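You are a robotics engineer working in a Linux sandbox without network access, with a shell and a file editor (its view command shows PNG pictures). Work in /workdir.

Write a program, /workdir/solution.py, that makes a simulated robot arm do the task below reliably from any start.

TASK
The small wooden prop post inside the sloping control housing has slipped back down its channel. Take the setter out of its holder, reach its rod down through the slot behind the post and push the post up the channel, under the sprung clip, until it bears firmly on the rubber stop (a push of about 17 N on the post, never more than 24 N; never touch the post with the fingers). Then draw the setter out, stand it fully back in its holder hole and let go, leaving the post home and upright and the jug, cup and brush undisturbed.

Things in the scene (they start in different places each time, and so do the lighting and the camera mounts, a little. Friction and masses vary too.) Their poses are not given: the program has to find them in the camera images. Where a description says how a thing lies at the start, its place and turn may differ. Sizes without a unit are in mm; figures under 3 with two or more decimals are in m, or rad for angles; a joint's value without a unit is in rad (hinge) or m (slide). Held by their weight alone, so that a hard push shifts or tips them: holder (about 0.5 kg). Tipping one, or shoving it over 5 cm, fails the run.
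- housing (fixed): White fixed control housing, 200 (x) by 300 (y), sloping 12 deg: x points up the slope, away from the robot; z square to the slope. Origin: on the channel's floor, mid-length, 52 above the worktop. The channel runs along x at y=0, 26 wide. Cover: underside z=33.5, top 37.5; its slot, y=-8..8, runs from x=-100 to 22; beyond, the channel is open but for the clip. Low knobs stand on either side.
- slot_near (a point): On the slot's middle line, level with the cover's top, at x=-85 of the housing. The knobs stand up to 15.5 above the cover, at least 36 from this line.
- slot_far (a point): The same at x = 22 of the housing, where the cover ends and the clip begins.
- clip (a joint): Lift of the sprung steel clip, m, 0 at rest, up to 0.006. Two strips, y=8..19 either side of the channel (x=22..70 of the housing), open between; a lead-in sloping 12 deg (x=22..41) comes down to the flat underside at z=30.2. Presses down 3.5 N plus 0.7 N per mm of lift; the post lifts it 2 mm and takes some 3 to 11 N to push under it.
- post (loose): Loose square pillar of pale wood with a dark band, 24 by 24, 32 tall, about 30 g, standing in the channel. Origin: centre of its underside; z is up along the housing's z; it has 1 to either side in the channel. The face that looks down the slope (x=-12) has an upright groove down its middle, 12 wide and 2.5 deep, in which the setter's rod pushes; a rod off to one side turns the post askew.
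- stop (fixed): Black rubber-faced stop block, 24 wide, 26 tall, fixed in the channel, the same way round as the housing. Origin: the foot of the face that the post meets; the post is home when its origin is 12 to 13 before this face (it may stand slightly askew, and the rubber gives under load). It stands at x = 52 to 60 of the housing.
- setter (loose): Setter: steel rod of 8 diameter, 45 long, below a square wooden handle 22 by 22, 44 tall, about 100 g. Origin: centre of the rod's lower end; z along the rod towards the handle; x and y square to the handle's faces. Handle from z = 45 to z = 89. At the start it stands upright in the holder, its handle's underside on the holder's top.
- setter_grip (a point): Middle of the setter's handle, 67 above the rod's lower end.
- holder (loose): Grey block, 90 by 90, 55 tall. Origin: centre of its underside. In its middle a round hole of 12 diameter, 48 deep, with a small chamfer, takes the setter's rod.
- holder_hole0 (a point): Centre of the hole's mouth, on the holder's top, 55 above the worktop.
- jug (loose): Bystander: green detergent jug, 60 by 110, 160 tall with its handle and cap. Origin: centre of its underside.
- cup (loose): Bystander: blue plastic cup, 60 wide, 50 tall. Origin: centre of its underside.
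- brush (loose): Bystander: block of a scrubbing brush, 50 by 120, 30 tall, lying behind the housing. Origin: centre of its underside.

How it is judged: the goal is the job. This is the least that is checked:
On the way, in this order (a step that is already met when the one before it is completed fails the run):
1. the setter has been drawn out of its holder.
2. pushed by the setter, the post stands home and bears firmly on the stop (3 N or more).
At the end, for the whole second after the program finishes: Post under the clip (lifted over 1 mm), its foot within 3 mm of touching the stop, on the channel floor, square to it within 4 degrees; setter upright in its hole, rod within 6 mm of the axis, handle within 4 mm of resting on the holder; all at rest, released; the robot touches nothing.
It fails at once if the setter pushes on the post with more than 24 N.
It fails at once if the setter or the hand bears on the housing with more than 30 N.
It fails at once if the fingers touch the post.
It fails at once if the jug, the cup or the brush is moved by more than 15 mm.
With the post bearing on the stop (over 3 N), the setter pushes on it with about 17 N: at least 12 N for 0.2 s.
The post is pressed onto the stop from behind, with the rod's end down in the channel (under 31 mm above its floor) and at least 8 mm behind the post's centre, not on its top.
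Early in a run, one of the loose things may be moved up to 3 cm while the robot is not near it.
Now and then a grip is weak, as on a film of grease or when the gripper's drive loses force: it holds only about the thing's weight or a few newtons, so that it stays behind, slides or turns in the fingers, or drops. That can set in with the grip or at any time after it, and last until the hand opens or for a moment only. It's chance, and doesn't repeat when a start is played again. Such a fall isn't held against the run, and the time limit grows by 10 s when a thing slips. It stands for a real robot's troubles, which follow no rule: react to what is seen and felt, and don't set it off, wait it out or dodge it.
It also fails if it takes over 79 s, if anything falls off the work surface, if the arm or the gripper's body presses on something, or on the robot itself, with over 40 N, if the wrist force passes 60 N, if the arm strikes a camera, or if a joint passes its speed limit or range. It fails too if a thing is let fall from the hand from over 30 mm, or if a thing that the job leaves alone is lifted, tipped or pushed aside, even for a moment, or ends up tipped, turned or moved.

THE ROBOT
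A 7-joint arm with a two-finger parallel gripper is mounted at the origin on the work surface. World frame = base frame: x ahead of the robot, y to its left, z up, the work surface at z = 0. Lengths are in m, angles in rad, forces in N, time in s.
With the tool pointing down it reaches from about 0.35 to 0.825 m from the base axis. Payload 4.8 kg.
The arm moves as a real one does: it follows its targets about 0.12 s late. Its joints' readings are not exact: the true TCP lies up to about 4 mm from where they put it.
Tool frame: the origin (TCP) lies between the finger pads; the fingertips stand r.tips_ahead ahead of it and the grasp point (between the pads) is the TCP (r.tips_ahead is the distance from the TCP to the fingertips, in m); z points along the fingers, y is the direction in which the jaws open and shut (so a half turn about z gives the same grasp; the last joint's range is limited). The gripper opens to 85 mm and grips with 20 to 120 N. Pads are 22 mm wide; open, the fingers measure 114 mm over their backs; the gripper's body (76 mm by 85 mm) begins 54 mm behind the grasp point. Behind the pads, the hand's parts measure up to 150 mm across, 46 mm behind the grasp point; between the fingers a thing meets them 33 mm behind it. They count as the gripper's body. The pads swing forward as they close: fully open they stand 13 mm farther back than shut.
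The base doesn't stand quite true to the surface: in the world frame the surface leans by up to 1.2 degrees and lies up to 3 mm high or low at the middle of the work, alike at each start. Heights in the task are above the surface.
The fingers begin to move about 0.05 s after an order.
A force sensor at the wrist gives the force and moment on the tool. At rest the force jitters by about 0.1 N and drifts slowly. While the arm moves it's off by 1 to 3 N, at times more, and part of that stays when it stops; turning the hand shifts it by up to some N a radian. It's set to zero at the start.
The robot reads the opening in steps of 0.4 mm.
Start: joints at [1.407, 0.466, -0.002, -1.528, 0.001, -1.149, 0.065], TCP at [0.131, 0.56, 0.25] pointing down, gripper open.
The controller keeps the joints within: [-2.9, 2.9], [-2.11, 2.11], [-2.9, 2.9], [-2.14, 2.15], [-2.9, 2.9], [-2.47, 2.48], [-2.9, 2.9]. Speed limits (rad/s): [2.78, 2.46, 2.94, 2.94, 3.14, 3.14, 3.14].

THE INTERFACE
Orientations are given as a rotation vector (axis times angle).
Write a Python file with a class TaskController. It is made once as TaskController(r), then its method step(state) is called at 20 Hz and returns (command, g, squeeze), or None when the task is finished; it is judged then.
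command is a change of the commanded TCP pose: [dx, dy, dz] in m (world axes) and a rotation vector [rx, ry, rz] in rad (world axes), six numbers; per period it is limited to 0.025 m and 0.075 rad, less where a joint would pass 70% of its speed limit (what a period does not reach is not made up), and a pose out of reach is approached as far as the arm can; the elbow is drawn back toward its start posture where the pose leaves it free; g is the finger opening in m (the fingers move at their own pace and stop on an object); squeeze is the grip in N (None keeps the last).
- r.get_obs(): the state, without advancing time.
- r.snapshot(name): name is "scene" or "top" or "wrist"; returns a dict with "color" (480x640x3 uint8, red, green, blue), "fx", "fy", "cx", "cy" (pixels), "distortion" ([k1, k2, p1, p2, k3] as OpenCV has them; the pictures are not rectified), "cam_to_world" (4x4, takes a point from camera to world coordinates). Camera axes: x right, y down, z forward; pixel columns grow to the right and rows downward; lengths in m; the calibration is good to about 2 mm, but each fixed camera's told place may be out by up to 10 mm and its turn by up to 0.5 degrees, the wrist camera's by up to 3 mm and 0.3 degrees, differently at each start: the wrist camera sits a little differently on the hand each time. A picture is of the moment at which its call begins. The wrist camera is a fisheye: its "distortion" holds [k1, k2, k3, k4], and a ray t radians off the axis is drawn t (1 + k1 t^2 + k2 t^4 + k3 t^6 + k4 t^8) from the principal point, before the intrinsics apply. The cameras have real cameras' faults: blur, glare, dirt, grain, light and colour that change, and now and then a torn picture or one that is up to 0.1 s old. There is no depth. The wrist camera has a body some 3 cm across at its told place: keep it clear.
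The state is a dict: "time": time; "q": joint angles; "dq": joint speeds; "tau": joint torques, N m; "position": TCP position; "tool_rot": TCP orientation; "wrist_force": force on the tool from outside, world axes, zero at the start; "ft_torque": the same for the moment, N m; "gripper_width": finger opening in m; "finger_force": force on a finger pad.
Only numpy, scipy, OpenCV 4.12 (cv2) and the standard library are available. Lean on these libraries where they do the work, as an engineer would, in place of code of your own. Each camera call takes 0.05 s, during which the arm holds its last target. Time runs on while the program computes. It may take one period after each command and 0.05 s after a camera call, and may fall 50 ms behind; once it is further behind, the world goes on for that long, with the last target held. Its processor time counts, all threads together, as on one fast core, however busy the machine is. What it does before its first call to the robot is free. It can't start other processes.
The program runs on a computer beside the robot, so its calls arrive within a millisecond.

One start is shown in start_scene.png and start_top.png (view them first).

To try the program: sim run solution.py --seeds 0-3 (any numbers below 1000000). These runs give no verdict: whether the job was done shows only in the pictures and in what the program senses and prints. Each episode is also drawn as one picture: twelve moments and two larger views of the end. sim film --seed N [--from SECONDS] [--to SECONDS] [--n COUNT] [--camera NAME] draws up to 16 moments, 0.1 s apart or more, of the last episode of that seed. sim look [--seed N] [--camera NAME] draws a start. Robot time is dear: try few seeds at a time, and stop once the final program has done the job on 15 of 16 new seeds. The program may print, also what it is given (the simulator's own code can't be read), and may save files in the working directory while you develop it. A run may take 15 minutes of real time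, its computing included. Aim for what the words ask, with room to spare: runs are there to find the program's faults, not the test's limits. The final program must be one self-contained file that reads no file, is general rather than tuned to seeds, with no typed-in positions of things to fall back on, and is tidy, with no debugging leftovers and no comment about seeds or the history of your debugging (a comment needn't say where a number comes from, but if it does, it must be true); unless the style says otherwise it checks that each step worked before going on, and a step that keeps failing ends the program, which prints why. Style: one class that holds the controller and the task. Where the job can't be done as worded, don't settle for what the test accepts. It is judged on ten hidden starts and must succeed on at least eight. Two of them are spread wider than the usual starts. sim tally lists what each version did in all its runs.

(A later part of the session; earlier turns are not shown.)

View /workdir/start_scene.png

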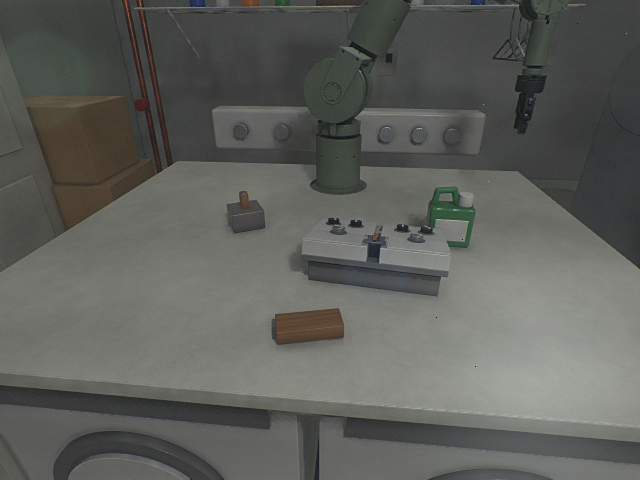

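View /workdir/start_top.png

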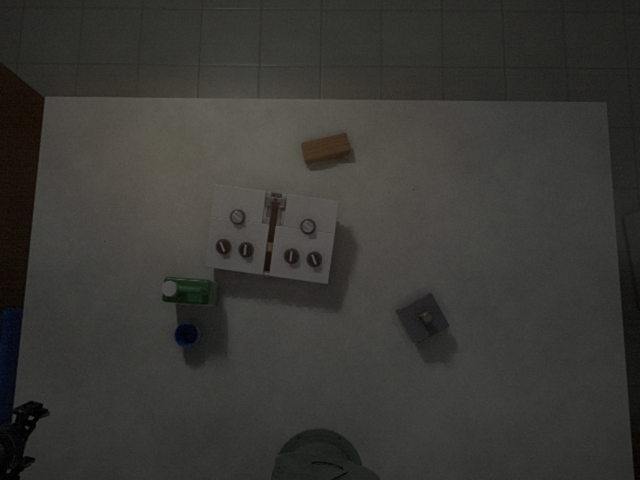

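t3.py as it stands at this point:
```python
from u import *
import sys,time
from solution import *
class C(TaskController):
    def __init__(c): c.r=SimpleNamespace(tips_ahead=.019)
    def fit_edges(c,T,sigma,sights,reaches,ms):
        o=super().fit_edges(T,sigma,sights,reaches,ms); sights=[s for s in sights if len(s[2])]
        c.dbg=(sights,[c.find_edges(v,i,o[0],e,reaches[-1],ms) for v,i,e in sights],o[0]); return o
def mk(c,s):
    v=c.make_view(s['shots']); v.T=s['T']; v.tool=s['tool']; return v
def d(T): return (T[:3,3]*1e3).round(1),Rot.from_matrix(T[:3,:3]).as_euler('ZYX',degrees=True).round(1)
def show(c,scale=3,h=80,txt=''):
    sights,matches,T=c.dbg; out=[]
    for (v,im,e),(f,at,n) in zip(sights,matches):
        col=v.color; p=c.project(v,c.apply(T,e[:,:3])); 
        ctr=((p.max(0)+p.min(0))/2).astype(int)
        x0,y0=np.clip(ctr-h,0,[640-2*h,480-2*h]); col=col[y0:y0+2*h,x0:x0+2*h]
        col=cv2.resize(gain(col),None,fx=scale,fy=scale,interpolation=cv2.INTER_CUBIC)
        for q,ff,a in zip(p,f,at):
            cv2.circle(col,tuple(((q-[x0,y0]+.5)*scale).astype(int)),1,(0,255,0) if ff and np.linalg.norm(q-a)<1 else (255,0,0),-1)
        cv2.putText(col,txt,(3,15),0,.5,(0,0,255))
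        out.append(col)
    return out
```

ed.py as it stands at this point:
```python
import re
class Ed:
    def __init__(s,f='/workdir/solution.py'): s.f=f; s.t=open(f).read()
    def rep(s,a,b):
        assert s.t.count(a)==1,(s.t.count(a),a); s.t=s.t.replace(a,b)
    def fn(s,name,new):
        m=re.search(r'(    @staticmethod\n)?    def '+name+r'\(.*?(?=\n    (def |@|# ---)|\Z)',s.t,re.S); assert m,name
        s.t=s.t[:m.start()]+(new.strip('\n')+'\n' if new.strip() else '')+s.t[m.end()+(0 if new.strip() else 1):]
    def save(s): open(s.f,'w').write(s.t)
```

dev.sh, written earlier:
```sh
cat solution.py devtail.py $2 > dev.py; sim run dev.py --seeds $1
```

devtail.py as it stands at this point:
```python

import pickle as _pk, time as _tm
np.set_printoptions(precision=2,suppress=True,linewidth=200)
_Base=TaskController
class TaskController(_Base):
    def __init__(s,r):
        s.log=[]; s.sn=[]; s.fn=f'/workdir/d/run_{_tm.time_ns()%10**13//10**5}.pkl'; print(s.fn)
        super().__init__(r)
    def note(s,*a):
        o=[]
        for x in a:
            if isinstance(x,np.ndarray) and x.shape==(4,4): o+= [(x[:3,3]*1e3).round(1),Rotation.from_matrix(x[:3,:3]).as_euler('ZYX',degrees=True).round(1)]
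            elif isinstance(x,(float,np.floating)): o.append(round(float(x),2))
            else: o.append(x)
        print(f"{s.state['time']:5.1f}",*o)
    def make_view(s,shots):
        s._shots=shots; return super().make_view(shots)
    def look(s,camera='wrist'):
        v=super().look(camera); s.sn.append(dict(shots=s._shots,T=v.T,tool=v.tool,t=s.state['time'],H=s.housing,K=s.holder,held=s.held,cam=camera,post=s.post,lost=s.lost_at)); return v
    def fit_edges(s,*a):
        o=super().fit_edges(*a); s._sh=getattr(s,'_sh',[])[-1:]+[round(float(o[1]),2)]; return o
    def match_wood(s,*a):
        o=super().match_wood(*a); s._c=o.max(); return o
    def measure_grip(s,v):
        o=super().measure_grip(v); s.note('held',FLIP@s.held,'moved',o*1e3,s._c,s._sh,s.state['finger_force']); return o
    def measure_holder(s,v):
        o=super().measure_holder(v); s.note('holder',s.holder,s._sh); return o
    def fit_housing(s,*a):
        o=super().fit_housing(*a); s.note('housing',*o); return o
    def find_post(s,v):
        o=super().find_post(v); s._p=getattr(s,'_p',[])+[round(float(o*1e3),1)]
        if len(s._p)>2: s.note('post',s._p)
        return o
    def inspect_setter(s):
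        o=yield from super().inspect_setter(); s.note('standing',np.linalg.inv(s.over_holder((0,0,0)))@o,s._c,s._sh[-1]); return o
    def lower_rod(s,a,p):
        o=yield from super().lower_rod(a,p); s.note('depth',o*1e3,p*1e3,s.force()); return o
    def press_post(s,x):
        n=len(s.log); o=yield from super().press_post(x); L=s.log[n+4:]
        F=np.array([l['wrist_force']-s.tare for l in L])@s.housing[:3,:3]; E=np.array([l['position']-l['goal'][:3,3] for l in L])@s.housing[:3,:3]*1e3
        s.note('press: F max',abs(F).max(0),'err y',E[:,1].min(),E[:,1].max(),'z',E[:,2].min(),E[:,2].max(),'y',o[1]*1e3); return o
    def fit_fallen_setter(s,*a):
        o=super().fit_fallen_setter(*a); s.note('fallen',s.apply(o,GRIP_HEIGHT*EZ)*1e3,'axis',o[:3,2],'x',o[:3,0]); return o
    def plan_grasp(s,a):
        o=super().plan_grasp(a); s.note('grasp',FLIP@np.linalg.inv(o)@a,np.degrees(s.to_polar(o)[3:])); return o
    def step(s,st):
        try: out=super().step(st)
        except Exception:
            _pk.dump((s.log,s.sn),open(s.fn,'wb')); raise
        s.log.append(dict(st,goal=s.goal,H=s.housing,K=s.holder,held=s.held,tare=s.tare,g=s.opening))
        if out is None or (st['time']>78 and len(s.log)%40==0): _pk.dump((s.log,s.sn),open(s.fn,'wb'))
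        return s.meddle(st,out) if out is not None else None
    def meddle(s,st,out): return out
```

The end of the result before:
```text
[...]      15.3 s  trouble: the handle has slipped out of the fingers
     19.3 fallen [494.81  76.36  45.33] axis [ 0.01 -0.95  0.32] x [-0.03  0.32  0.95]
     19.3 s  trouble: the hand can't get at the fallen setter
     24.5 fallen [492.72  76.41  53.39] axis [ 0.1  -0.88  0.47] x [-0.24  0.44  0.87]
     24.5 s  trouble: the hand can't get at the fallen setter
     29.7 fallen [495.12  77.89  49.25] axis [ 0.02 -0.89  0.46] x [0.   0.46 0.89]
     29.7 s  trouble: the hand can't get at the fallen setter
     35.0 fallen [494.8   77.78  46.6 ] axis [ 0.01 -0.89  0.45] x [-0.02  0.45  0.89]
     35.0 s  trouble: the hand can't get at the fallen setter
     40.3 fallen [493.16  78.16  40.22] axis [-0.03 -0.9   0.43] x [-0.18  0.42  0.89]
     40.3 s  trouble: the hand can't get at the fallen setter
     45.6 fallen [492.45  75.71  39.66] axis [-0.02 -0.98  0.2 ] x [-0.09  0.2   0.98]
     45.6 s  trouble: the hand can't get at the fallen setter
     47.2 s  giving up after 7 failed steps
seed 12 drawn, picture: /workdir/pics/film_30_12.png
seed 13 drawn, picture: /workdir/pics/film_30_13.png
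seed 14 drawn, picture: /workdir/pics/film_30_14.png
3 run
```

```bash
cd /workdir; cat > t10.py <<'E'
from t3 import *
c=C(); ims=[]
l,sn=pickle.load(open('d/run_70365807.pkl','rb'))
c.housing=sn[3]['H']
for i in (3,4,7):
    v=mk(c,sn[i]); c.holder=sn[i]['K']; c.measure_holder(v); T,sh=c.fit_holder(v,c.holder); ims+=show(c,4,60,str(sh))
ims.append(cv2.resize(gain(mk(c,sn[0]).color[150:310,120:280]),None,fx=3,fy=3))
for f in ('70365162','70365058'):
    l,sn=pickle.load(open(f'd/run_{f}.pkl','rb')); k=[i for i,s in enumerate(sn) if s['lost'] is not None]
    s=sn[k[0]]; c.housing,c.holder,c.post=s['H'],s['K'],s['post']; v=mk(c,s); h=c.spot_handle(v,s['lost'],.28); print(h)
    ims.append(gain(v.color[:,80:560]))
    for j in (0,3):
        if j and len(ims)%4==0: break
        V=[mk(c,sn[i]) for i in k[1+j:3+j]]; S=c.fit_fallen_setter(V,h); c.fit_setter(V,S,[MM]*3+[.01]*3); ims+=show(c,5,48)
    ims.pop()
save('m.png',tile(ims,4))
E
python3 t10.py
```

View /workdir/m.png

```text
Traceback (most recent call last):
  File "/workdir/t10.py", line 3, in <module>
    l,sn=pickle.load(open('d/run_70365807.pkl','rb'))
                     ~~~~^^^^^^^^^^^^^^^^^^^^^^^^^^^
FileNotFoundError: [Errno 2] No such file or directory: 'd/run_70365807.pkl'
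```

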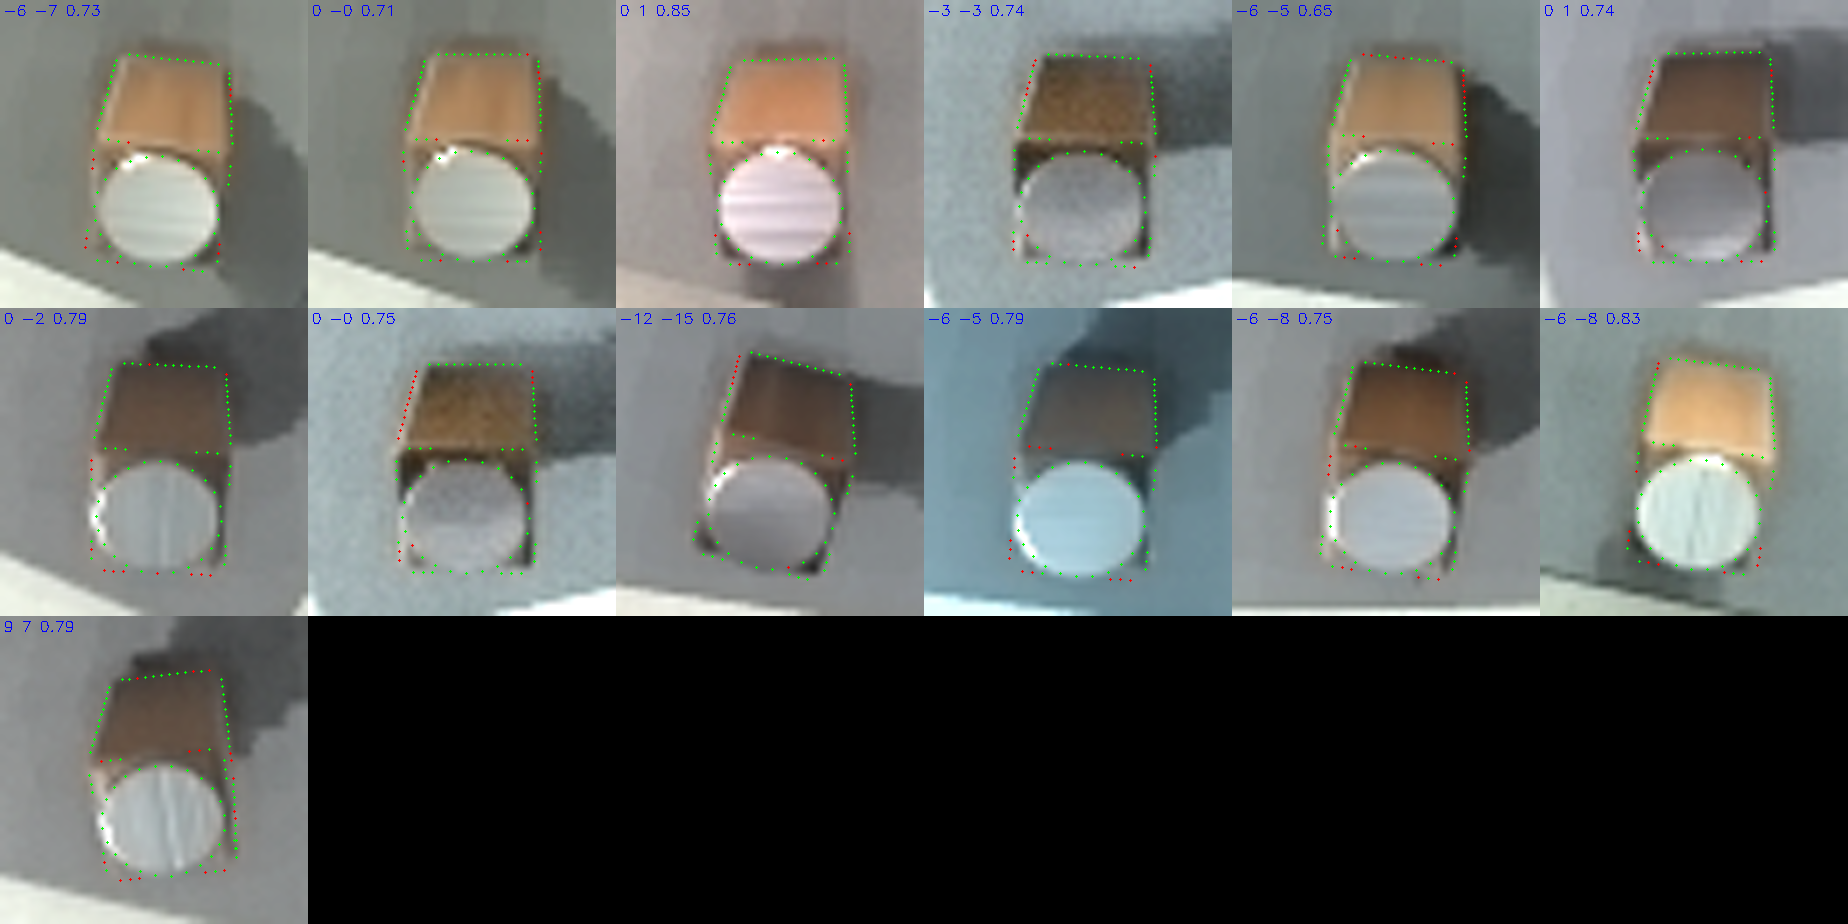

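```bash
cd /workdir; sed -i "s/if out is None or (st\['time'\]>78 and len(s.log)%40==0): _pk/if st['time']>s.TMAX: out=None; print('dev stop')\n        if out is None: _pk/; s/^    def meddle(s,st,out): return out/    TMAX=88\n&/" devtail.py; sed -i 's/TMAX=88/TMAX=78.5/' devtail.py; echo "    TMAX=15.5" > short.py; sh dev.sh 12 short.py | grep run_ ; F=$(ls -t d/run_* | head -1); sed -i "s#d/run_70365807.pkl#$F#" t10.py; python3 t10.py
```

View /workdir/m.png

```text
    /workdir/d/run_72012038.pkl
Traceback (most recent call last):
  File "/workdir/t10.py", line 6, in <module>
    v=mk(c,sn[i]); c.holder=sn[i]['K']; c.measure_holder(v); T,sh=c.fit_holder(v,c.holder); ims+=show(c,4,60,str(sh))
                                        ~~~~~~~~~~~~~~~~^^^
  File "/workdir/solution.py", line 187, in measure_holder
    fits = [self.fit_holder(view, T) for T in guesses]
            ~~~~~~~~~~~~~~~^^^^^^^^^
  File "/workdir/solution.py", line 796, in fit_holder
    return self.fit_edges(T, [5 * MM, 5 * MM, height, 0.008, 0.008, 0.06], [sight], (6, 3, 2), 0.02)
           ~~~~~~~~~~~~~~^^^^^^^^^^^^^^^^^^^^^^^^^^^^^^^^^^^^^^^^^^^^^^^^^^^^^^^^^^^^^^^^^^^^^^^^^^^
  File "/workdir/t3.py", line 7, in fit_edges
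    o=super().fit_edges(T,sigma,sights,reaches,ms); sights=[s for s in sights if len(s[2])]
  File "/workdir/solution.py", line 679, in fit_edges
    self.require(sights, "the hand hides what is to be measured")
    ~~~~~~~~~~~~^^^^^^^^^^^^^^^^^^^^^^^^^^^^^^^^^^^^^^^^^^^^^^^^^
  File "/workdir/solution.py", line 137, in require
    raise RuntimeError(trouble)
RuntimeError: the hand hides what is to be measured
```

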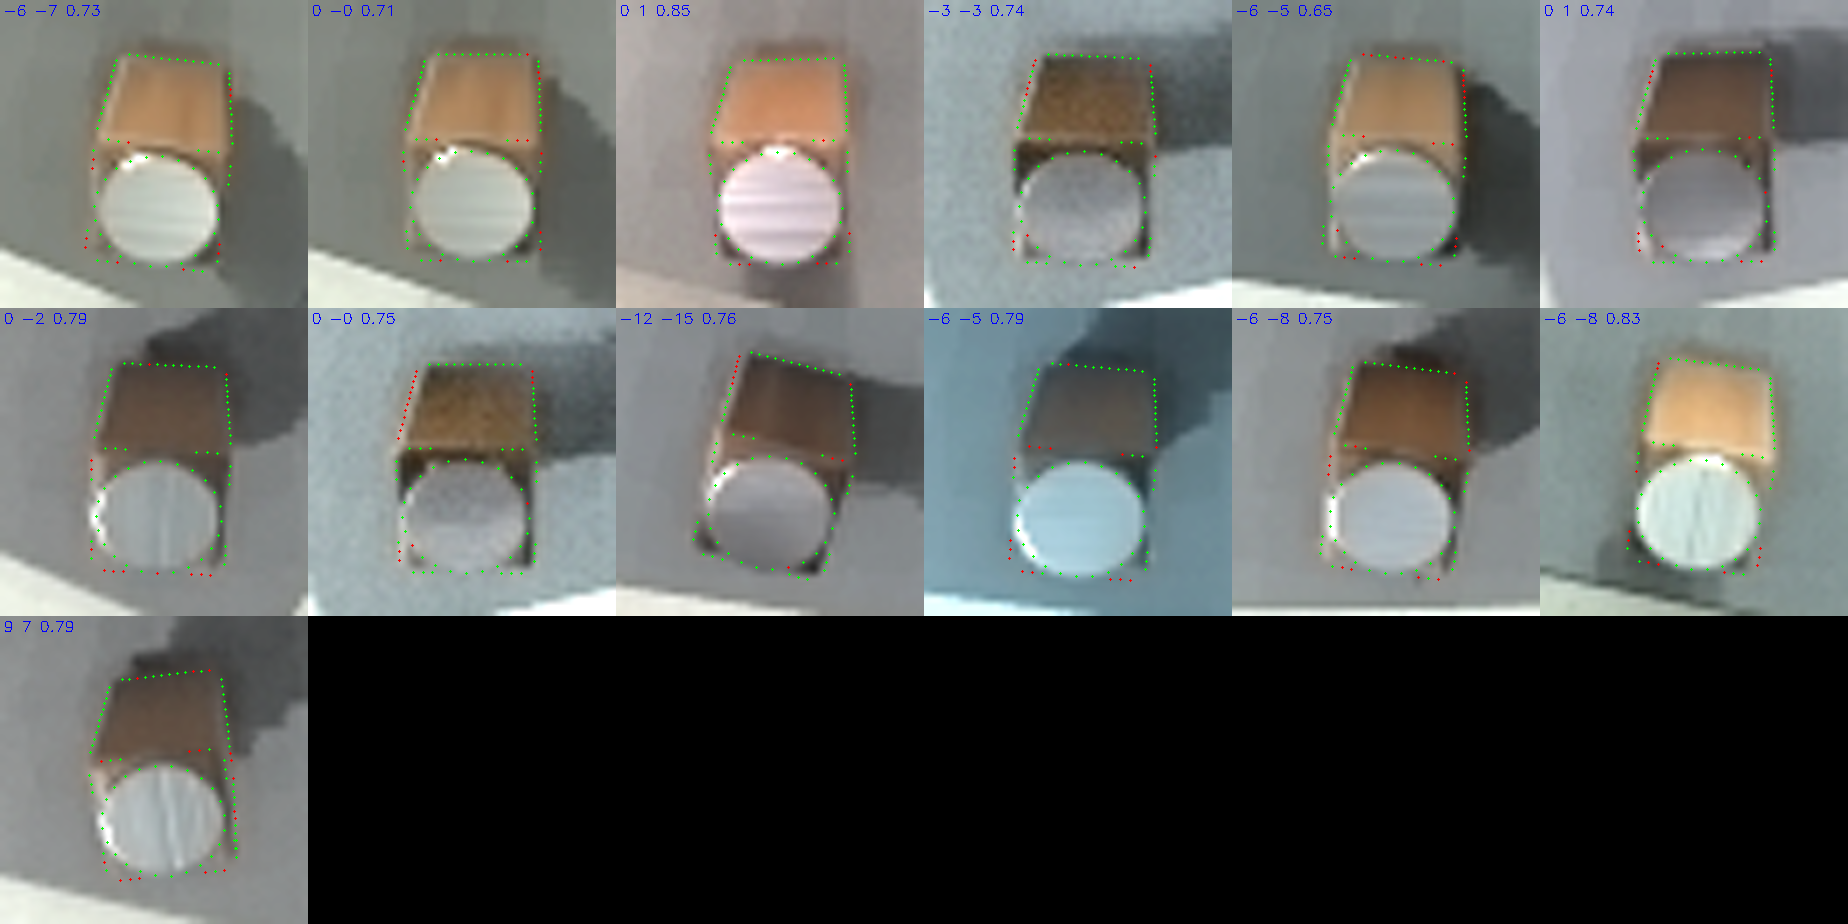

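```bash
cd /workdir; sed -i 's/(3,4,7)/(3,4,5)/' t10.py; rm m.png; python3 t10.py; wc -l solution.py
```

View /workdir/m.png

```text
[0.4507 0.1525 0.0153]
[0.4936 0.0785 0.0152]
899 solution.py
```

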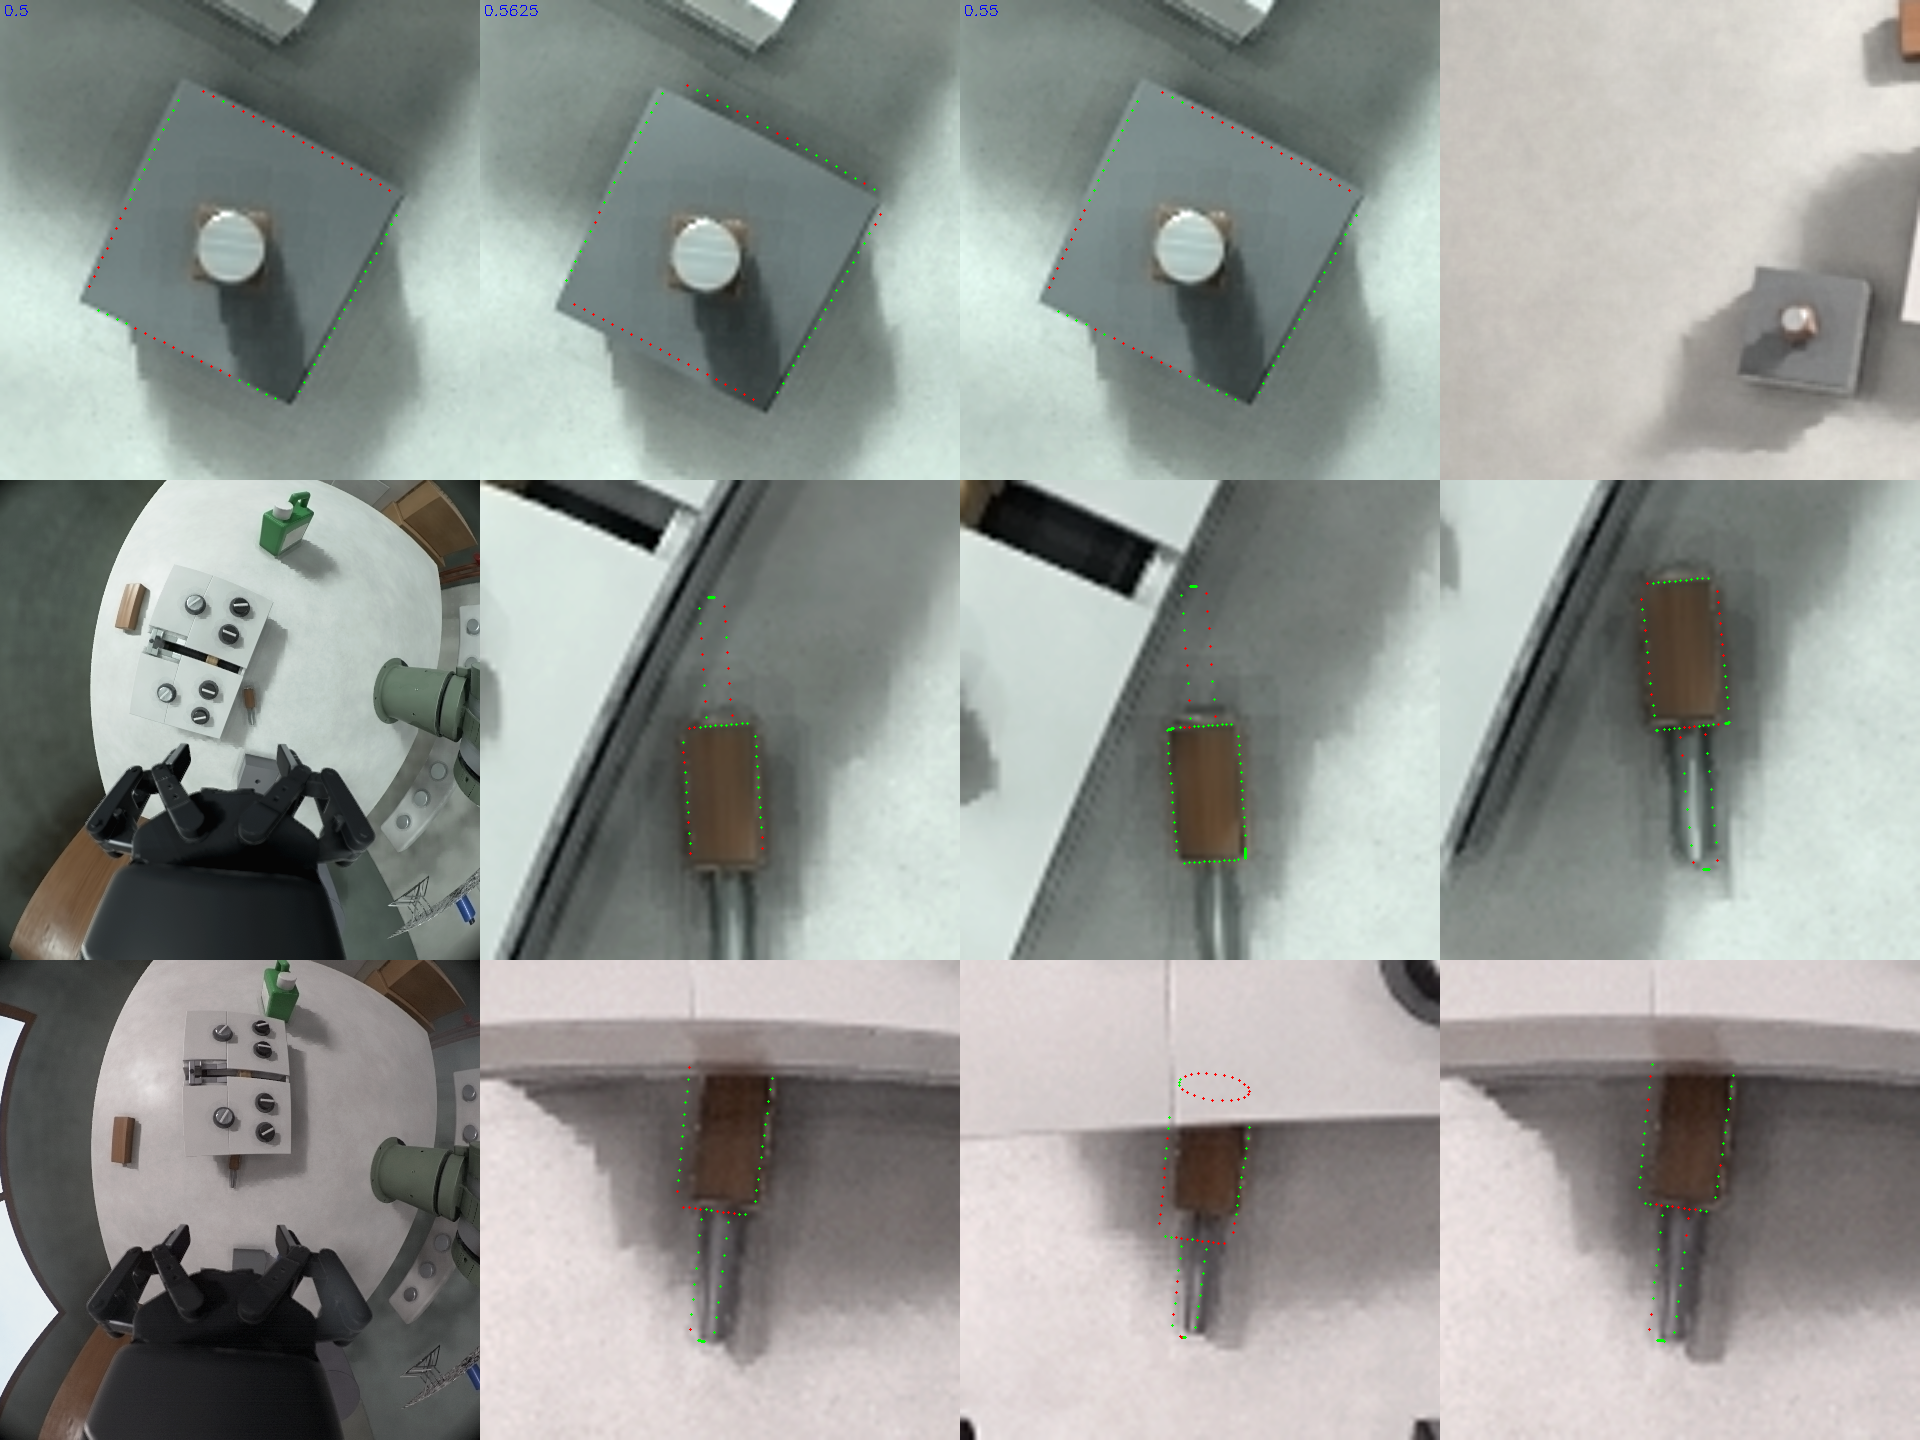

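```bash
cd /workdir; python3 - <<'E'
from ed import *
e=Ed()
e.fn('fit_holder','''
    def fit_holder(self, view, guess):
        """The holder's pose from the edges of its top. It stands on the same worktop as the housing."""
        worktop = self.housing @ self.pose(rotvec=SLOPE * EY) @ self.pose(-FLOOR_HEIGHT * EZ)
        local = np.linalg.inv(worktop) @ guess
        T = worktop @ self.pose((*local[:2, 3], HOLDER_TOP), self.yaw_of(local) * EZ)
        eye = self.eye_in(view, T)
        edges = np.vstack([self.line(HOLDER_HALF * out, 0.85 * HOLDER_HALF * np.cross(EZ, out), out, 20)
                           for out in (EX, EY, -EX, -EY) if eye @ out < HOLDER_HALF])
        sight = (view, view.color / self.white_level(view, T), self.unhidden(view, T, edges))
        return self.fit_edges(T, [5 * MM, 5 * MM, 1.5 * MM, 0.002, 0.002, 0.06], [sight], (6, 3, 2), 0.025)
''')
e.save()
E
cat > t11.py <<'E'
from t3 import *
c=C(); ims=[]
for f in sorted(glob.glob('d/run_*')):
    l,sn=pickle.load(open(f,'rb')); c.housing=l[-1]['H']; out=[]
    for i,s in enumerate(sn):
        K=sn[min(i+1,len(sn)-1)]['K']
        if s['K'] is None or s['tool'] is None or i<3: continue
        if np.linalg.norm(s['T'][:2,3]-K[:2,3])<.045 and s['T'][2,3]<.31:
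            v=mk(c,s); c.holder=K@c.pose((.02,-.015,0)); ok=c.measure_holder(v); T,sh=c.fit_holder(v,c.holder)
            W=c.housing@c.pose(rotvec=SLOPE*EY)@c.pose((0,0,.003))
            out.append(f'{"" if ok else "FAIL"}{((T[:3,3]-K[:3,3])*1e3).round(1)} {(np.linalg.inv(W)@T)[2,3]*1e3:.1f} {sh:.2f}')
            if sh<.85: ims+=show(c,3,60,f'{sh:.2f}')
    print(f[6:],' | '.join(out[:4]))
if ims: save('m.png',tile(ims[:15],5))
E
python3 t11.py
```

View /workdir/m.png

```text
55719683.pkl [ 0.   0.1 -0. ] 0.6 0.96
57563961.pkl [ 0.  0. -0.] 0.3 1.00 | [ 0.1  0.1 -0.2] 0.0 0.79 | [ 0.   0.1 -0. ] 0.1 0.99
58535085.pkl [0.  0.  0.1] -0.3 0.93 | [0.  0.  0.1] -0.3 1.00 | [-0.1  0.1  0.4] 0.0 1.00
58535099.pkl [ 0.5  0.3 -0.4] -0.6 0.78 | [ 0.7 -0.8 -1.6] -1.6 0.85 | [ 0.8 -0.5 -1.2] -1.2 0.79 | [46.5 23.2  0.4] -0.4 0.95
58535114.pkl [ 0.4  0.1 -0.8] -0.5 0.86 | [-1.3  1.4 -2. ] -1.2 0.91 | [-1.3  1.5 -1.8] -1.1 0.93
58535117.pkl [ 0.4  0.2 -0.1] -0.5 0.74 | [ 1.4  0.3 -2.6] -1.8 0.99 | [ 0.3 -0.  -1.5] -0.7 0.82
61617033.pkl [ 0.3  0.1 -0.8] 2.7 0.89 | [ 0.3  0.1 -0.9] 2.1 0.85 | [-1.   2.5 -3.5] -0.5 0.82
61617576.pkl [ 0.3  0.2 -0.2] -0.2 0.79 | [ 1.7  1.  -1.7] -1.5 0.89 | [ 0.6  0.3 -0.3] -0.1 0.71
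61618224.pkl [0.3 0.  0.5] -2.2 0.76 | [ 2.   0.2 -0.8] -2.0 0.84 | [ 0.2  0.2 -0.2] -1.5 0.84
61618233.pkl [ 0.2 -0.  -0.3] 0.4 0.93 | [ 0.1 -0.  -0.3] 0.2 0.91 | [ 0.1  0.  -0. ] 0.5 0.85
61962125.pkl [ 0.2  0.1 -0.5] -0.4 0.80 | [ 1.2  0.1 -2.5] -1.3 0.94 | [ 0.3 -0.2 -1.3] -0.1 0.84
62351196.pkl [0.1 0.  0.2] -0.9 0.94 | [0.1 0.  0.1] -0.7 1.00 | [0.7 0.4 0.7] -0.1 0.95
68890742.pkl [ 0.2  0.  -0.7] 1.7 0.88 | [ 1.3  0.5 -3. ] 0.2 0.99
70365058.pkl [ 0.5 -0.  -1. ] -2.3 0.78
70365162.pkl [ 0.1 -0.  -0.3] -0.1 0.86
72012038.pkl [ 1.8 -3.1  3.6] 2.8 0.82 | [ 1.8 -3.1  3.6] 2.8 0.82 | [ 1.8 -3.2  3.7] 2.9 0.82
```

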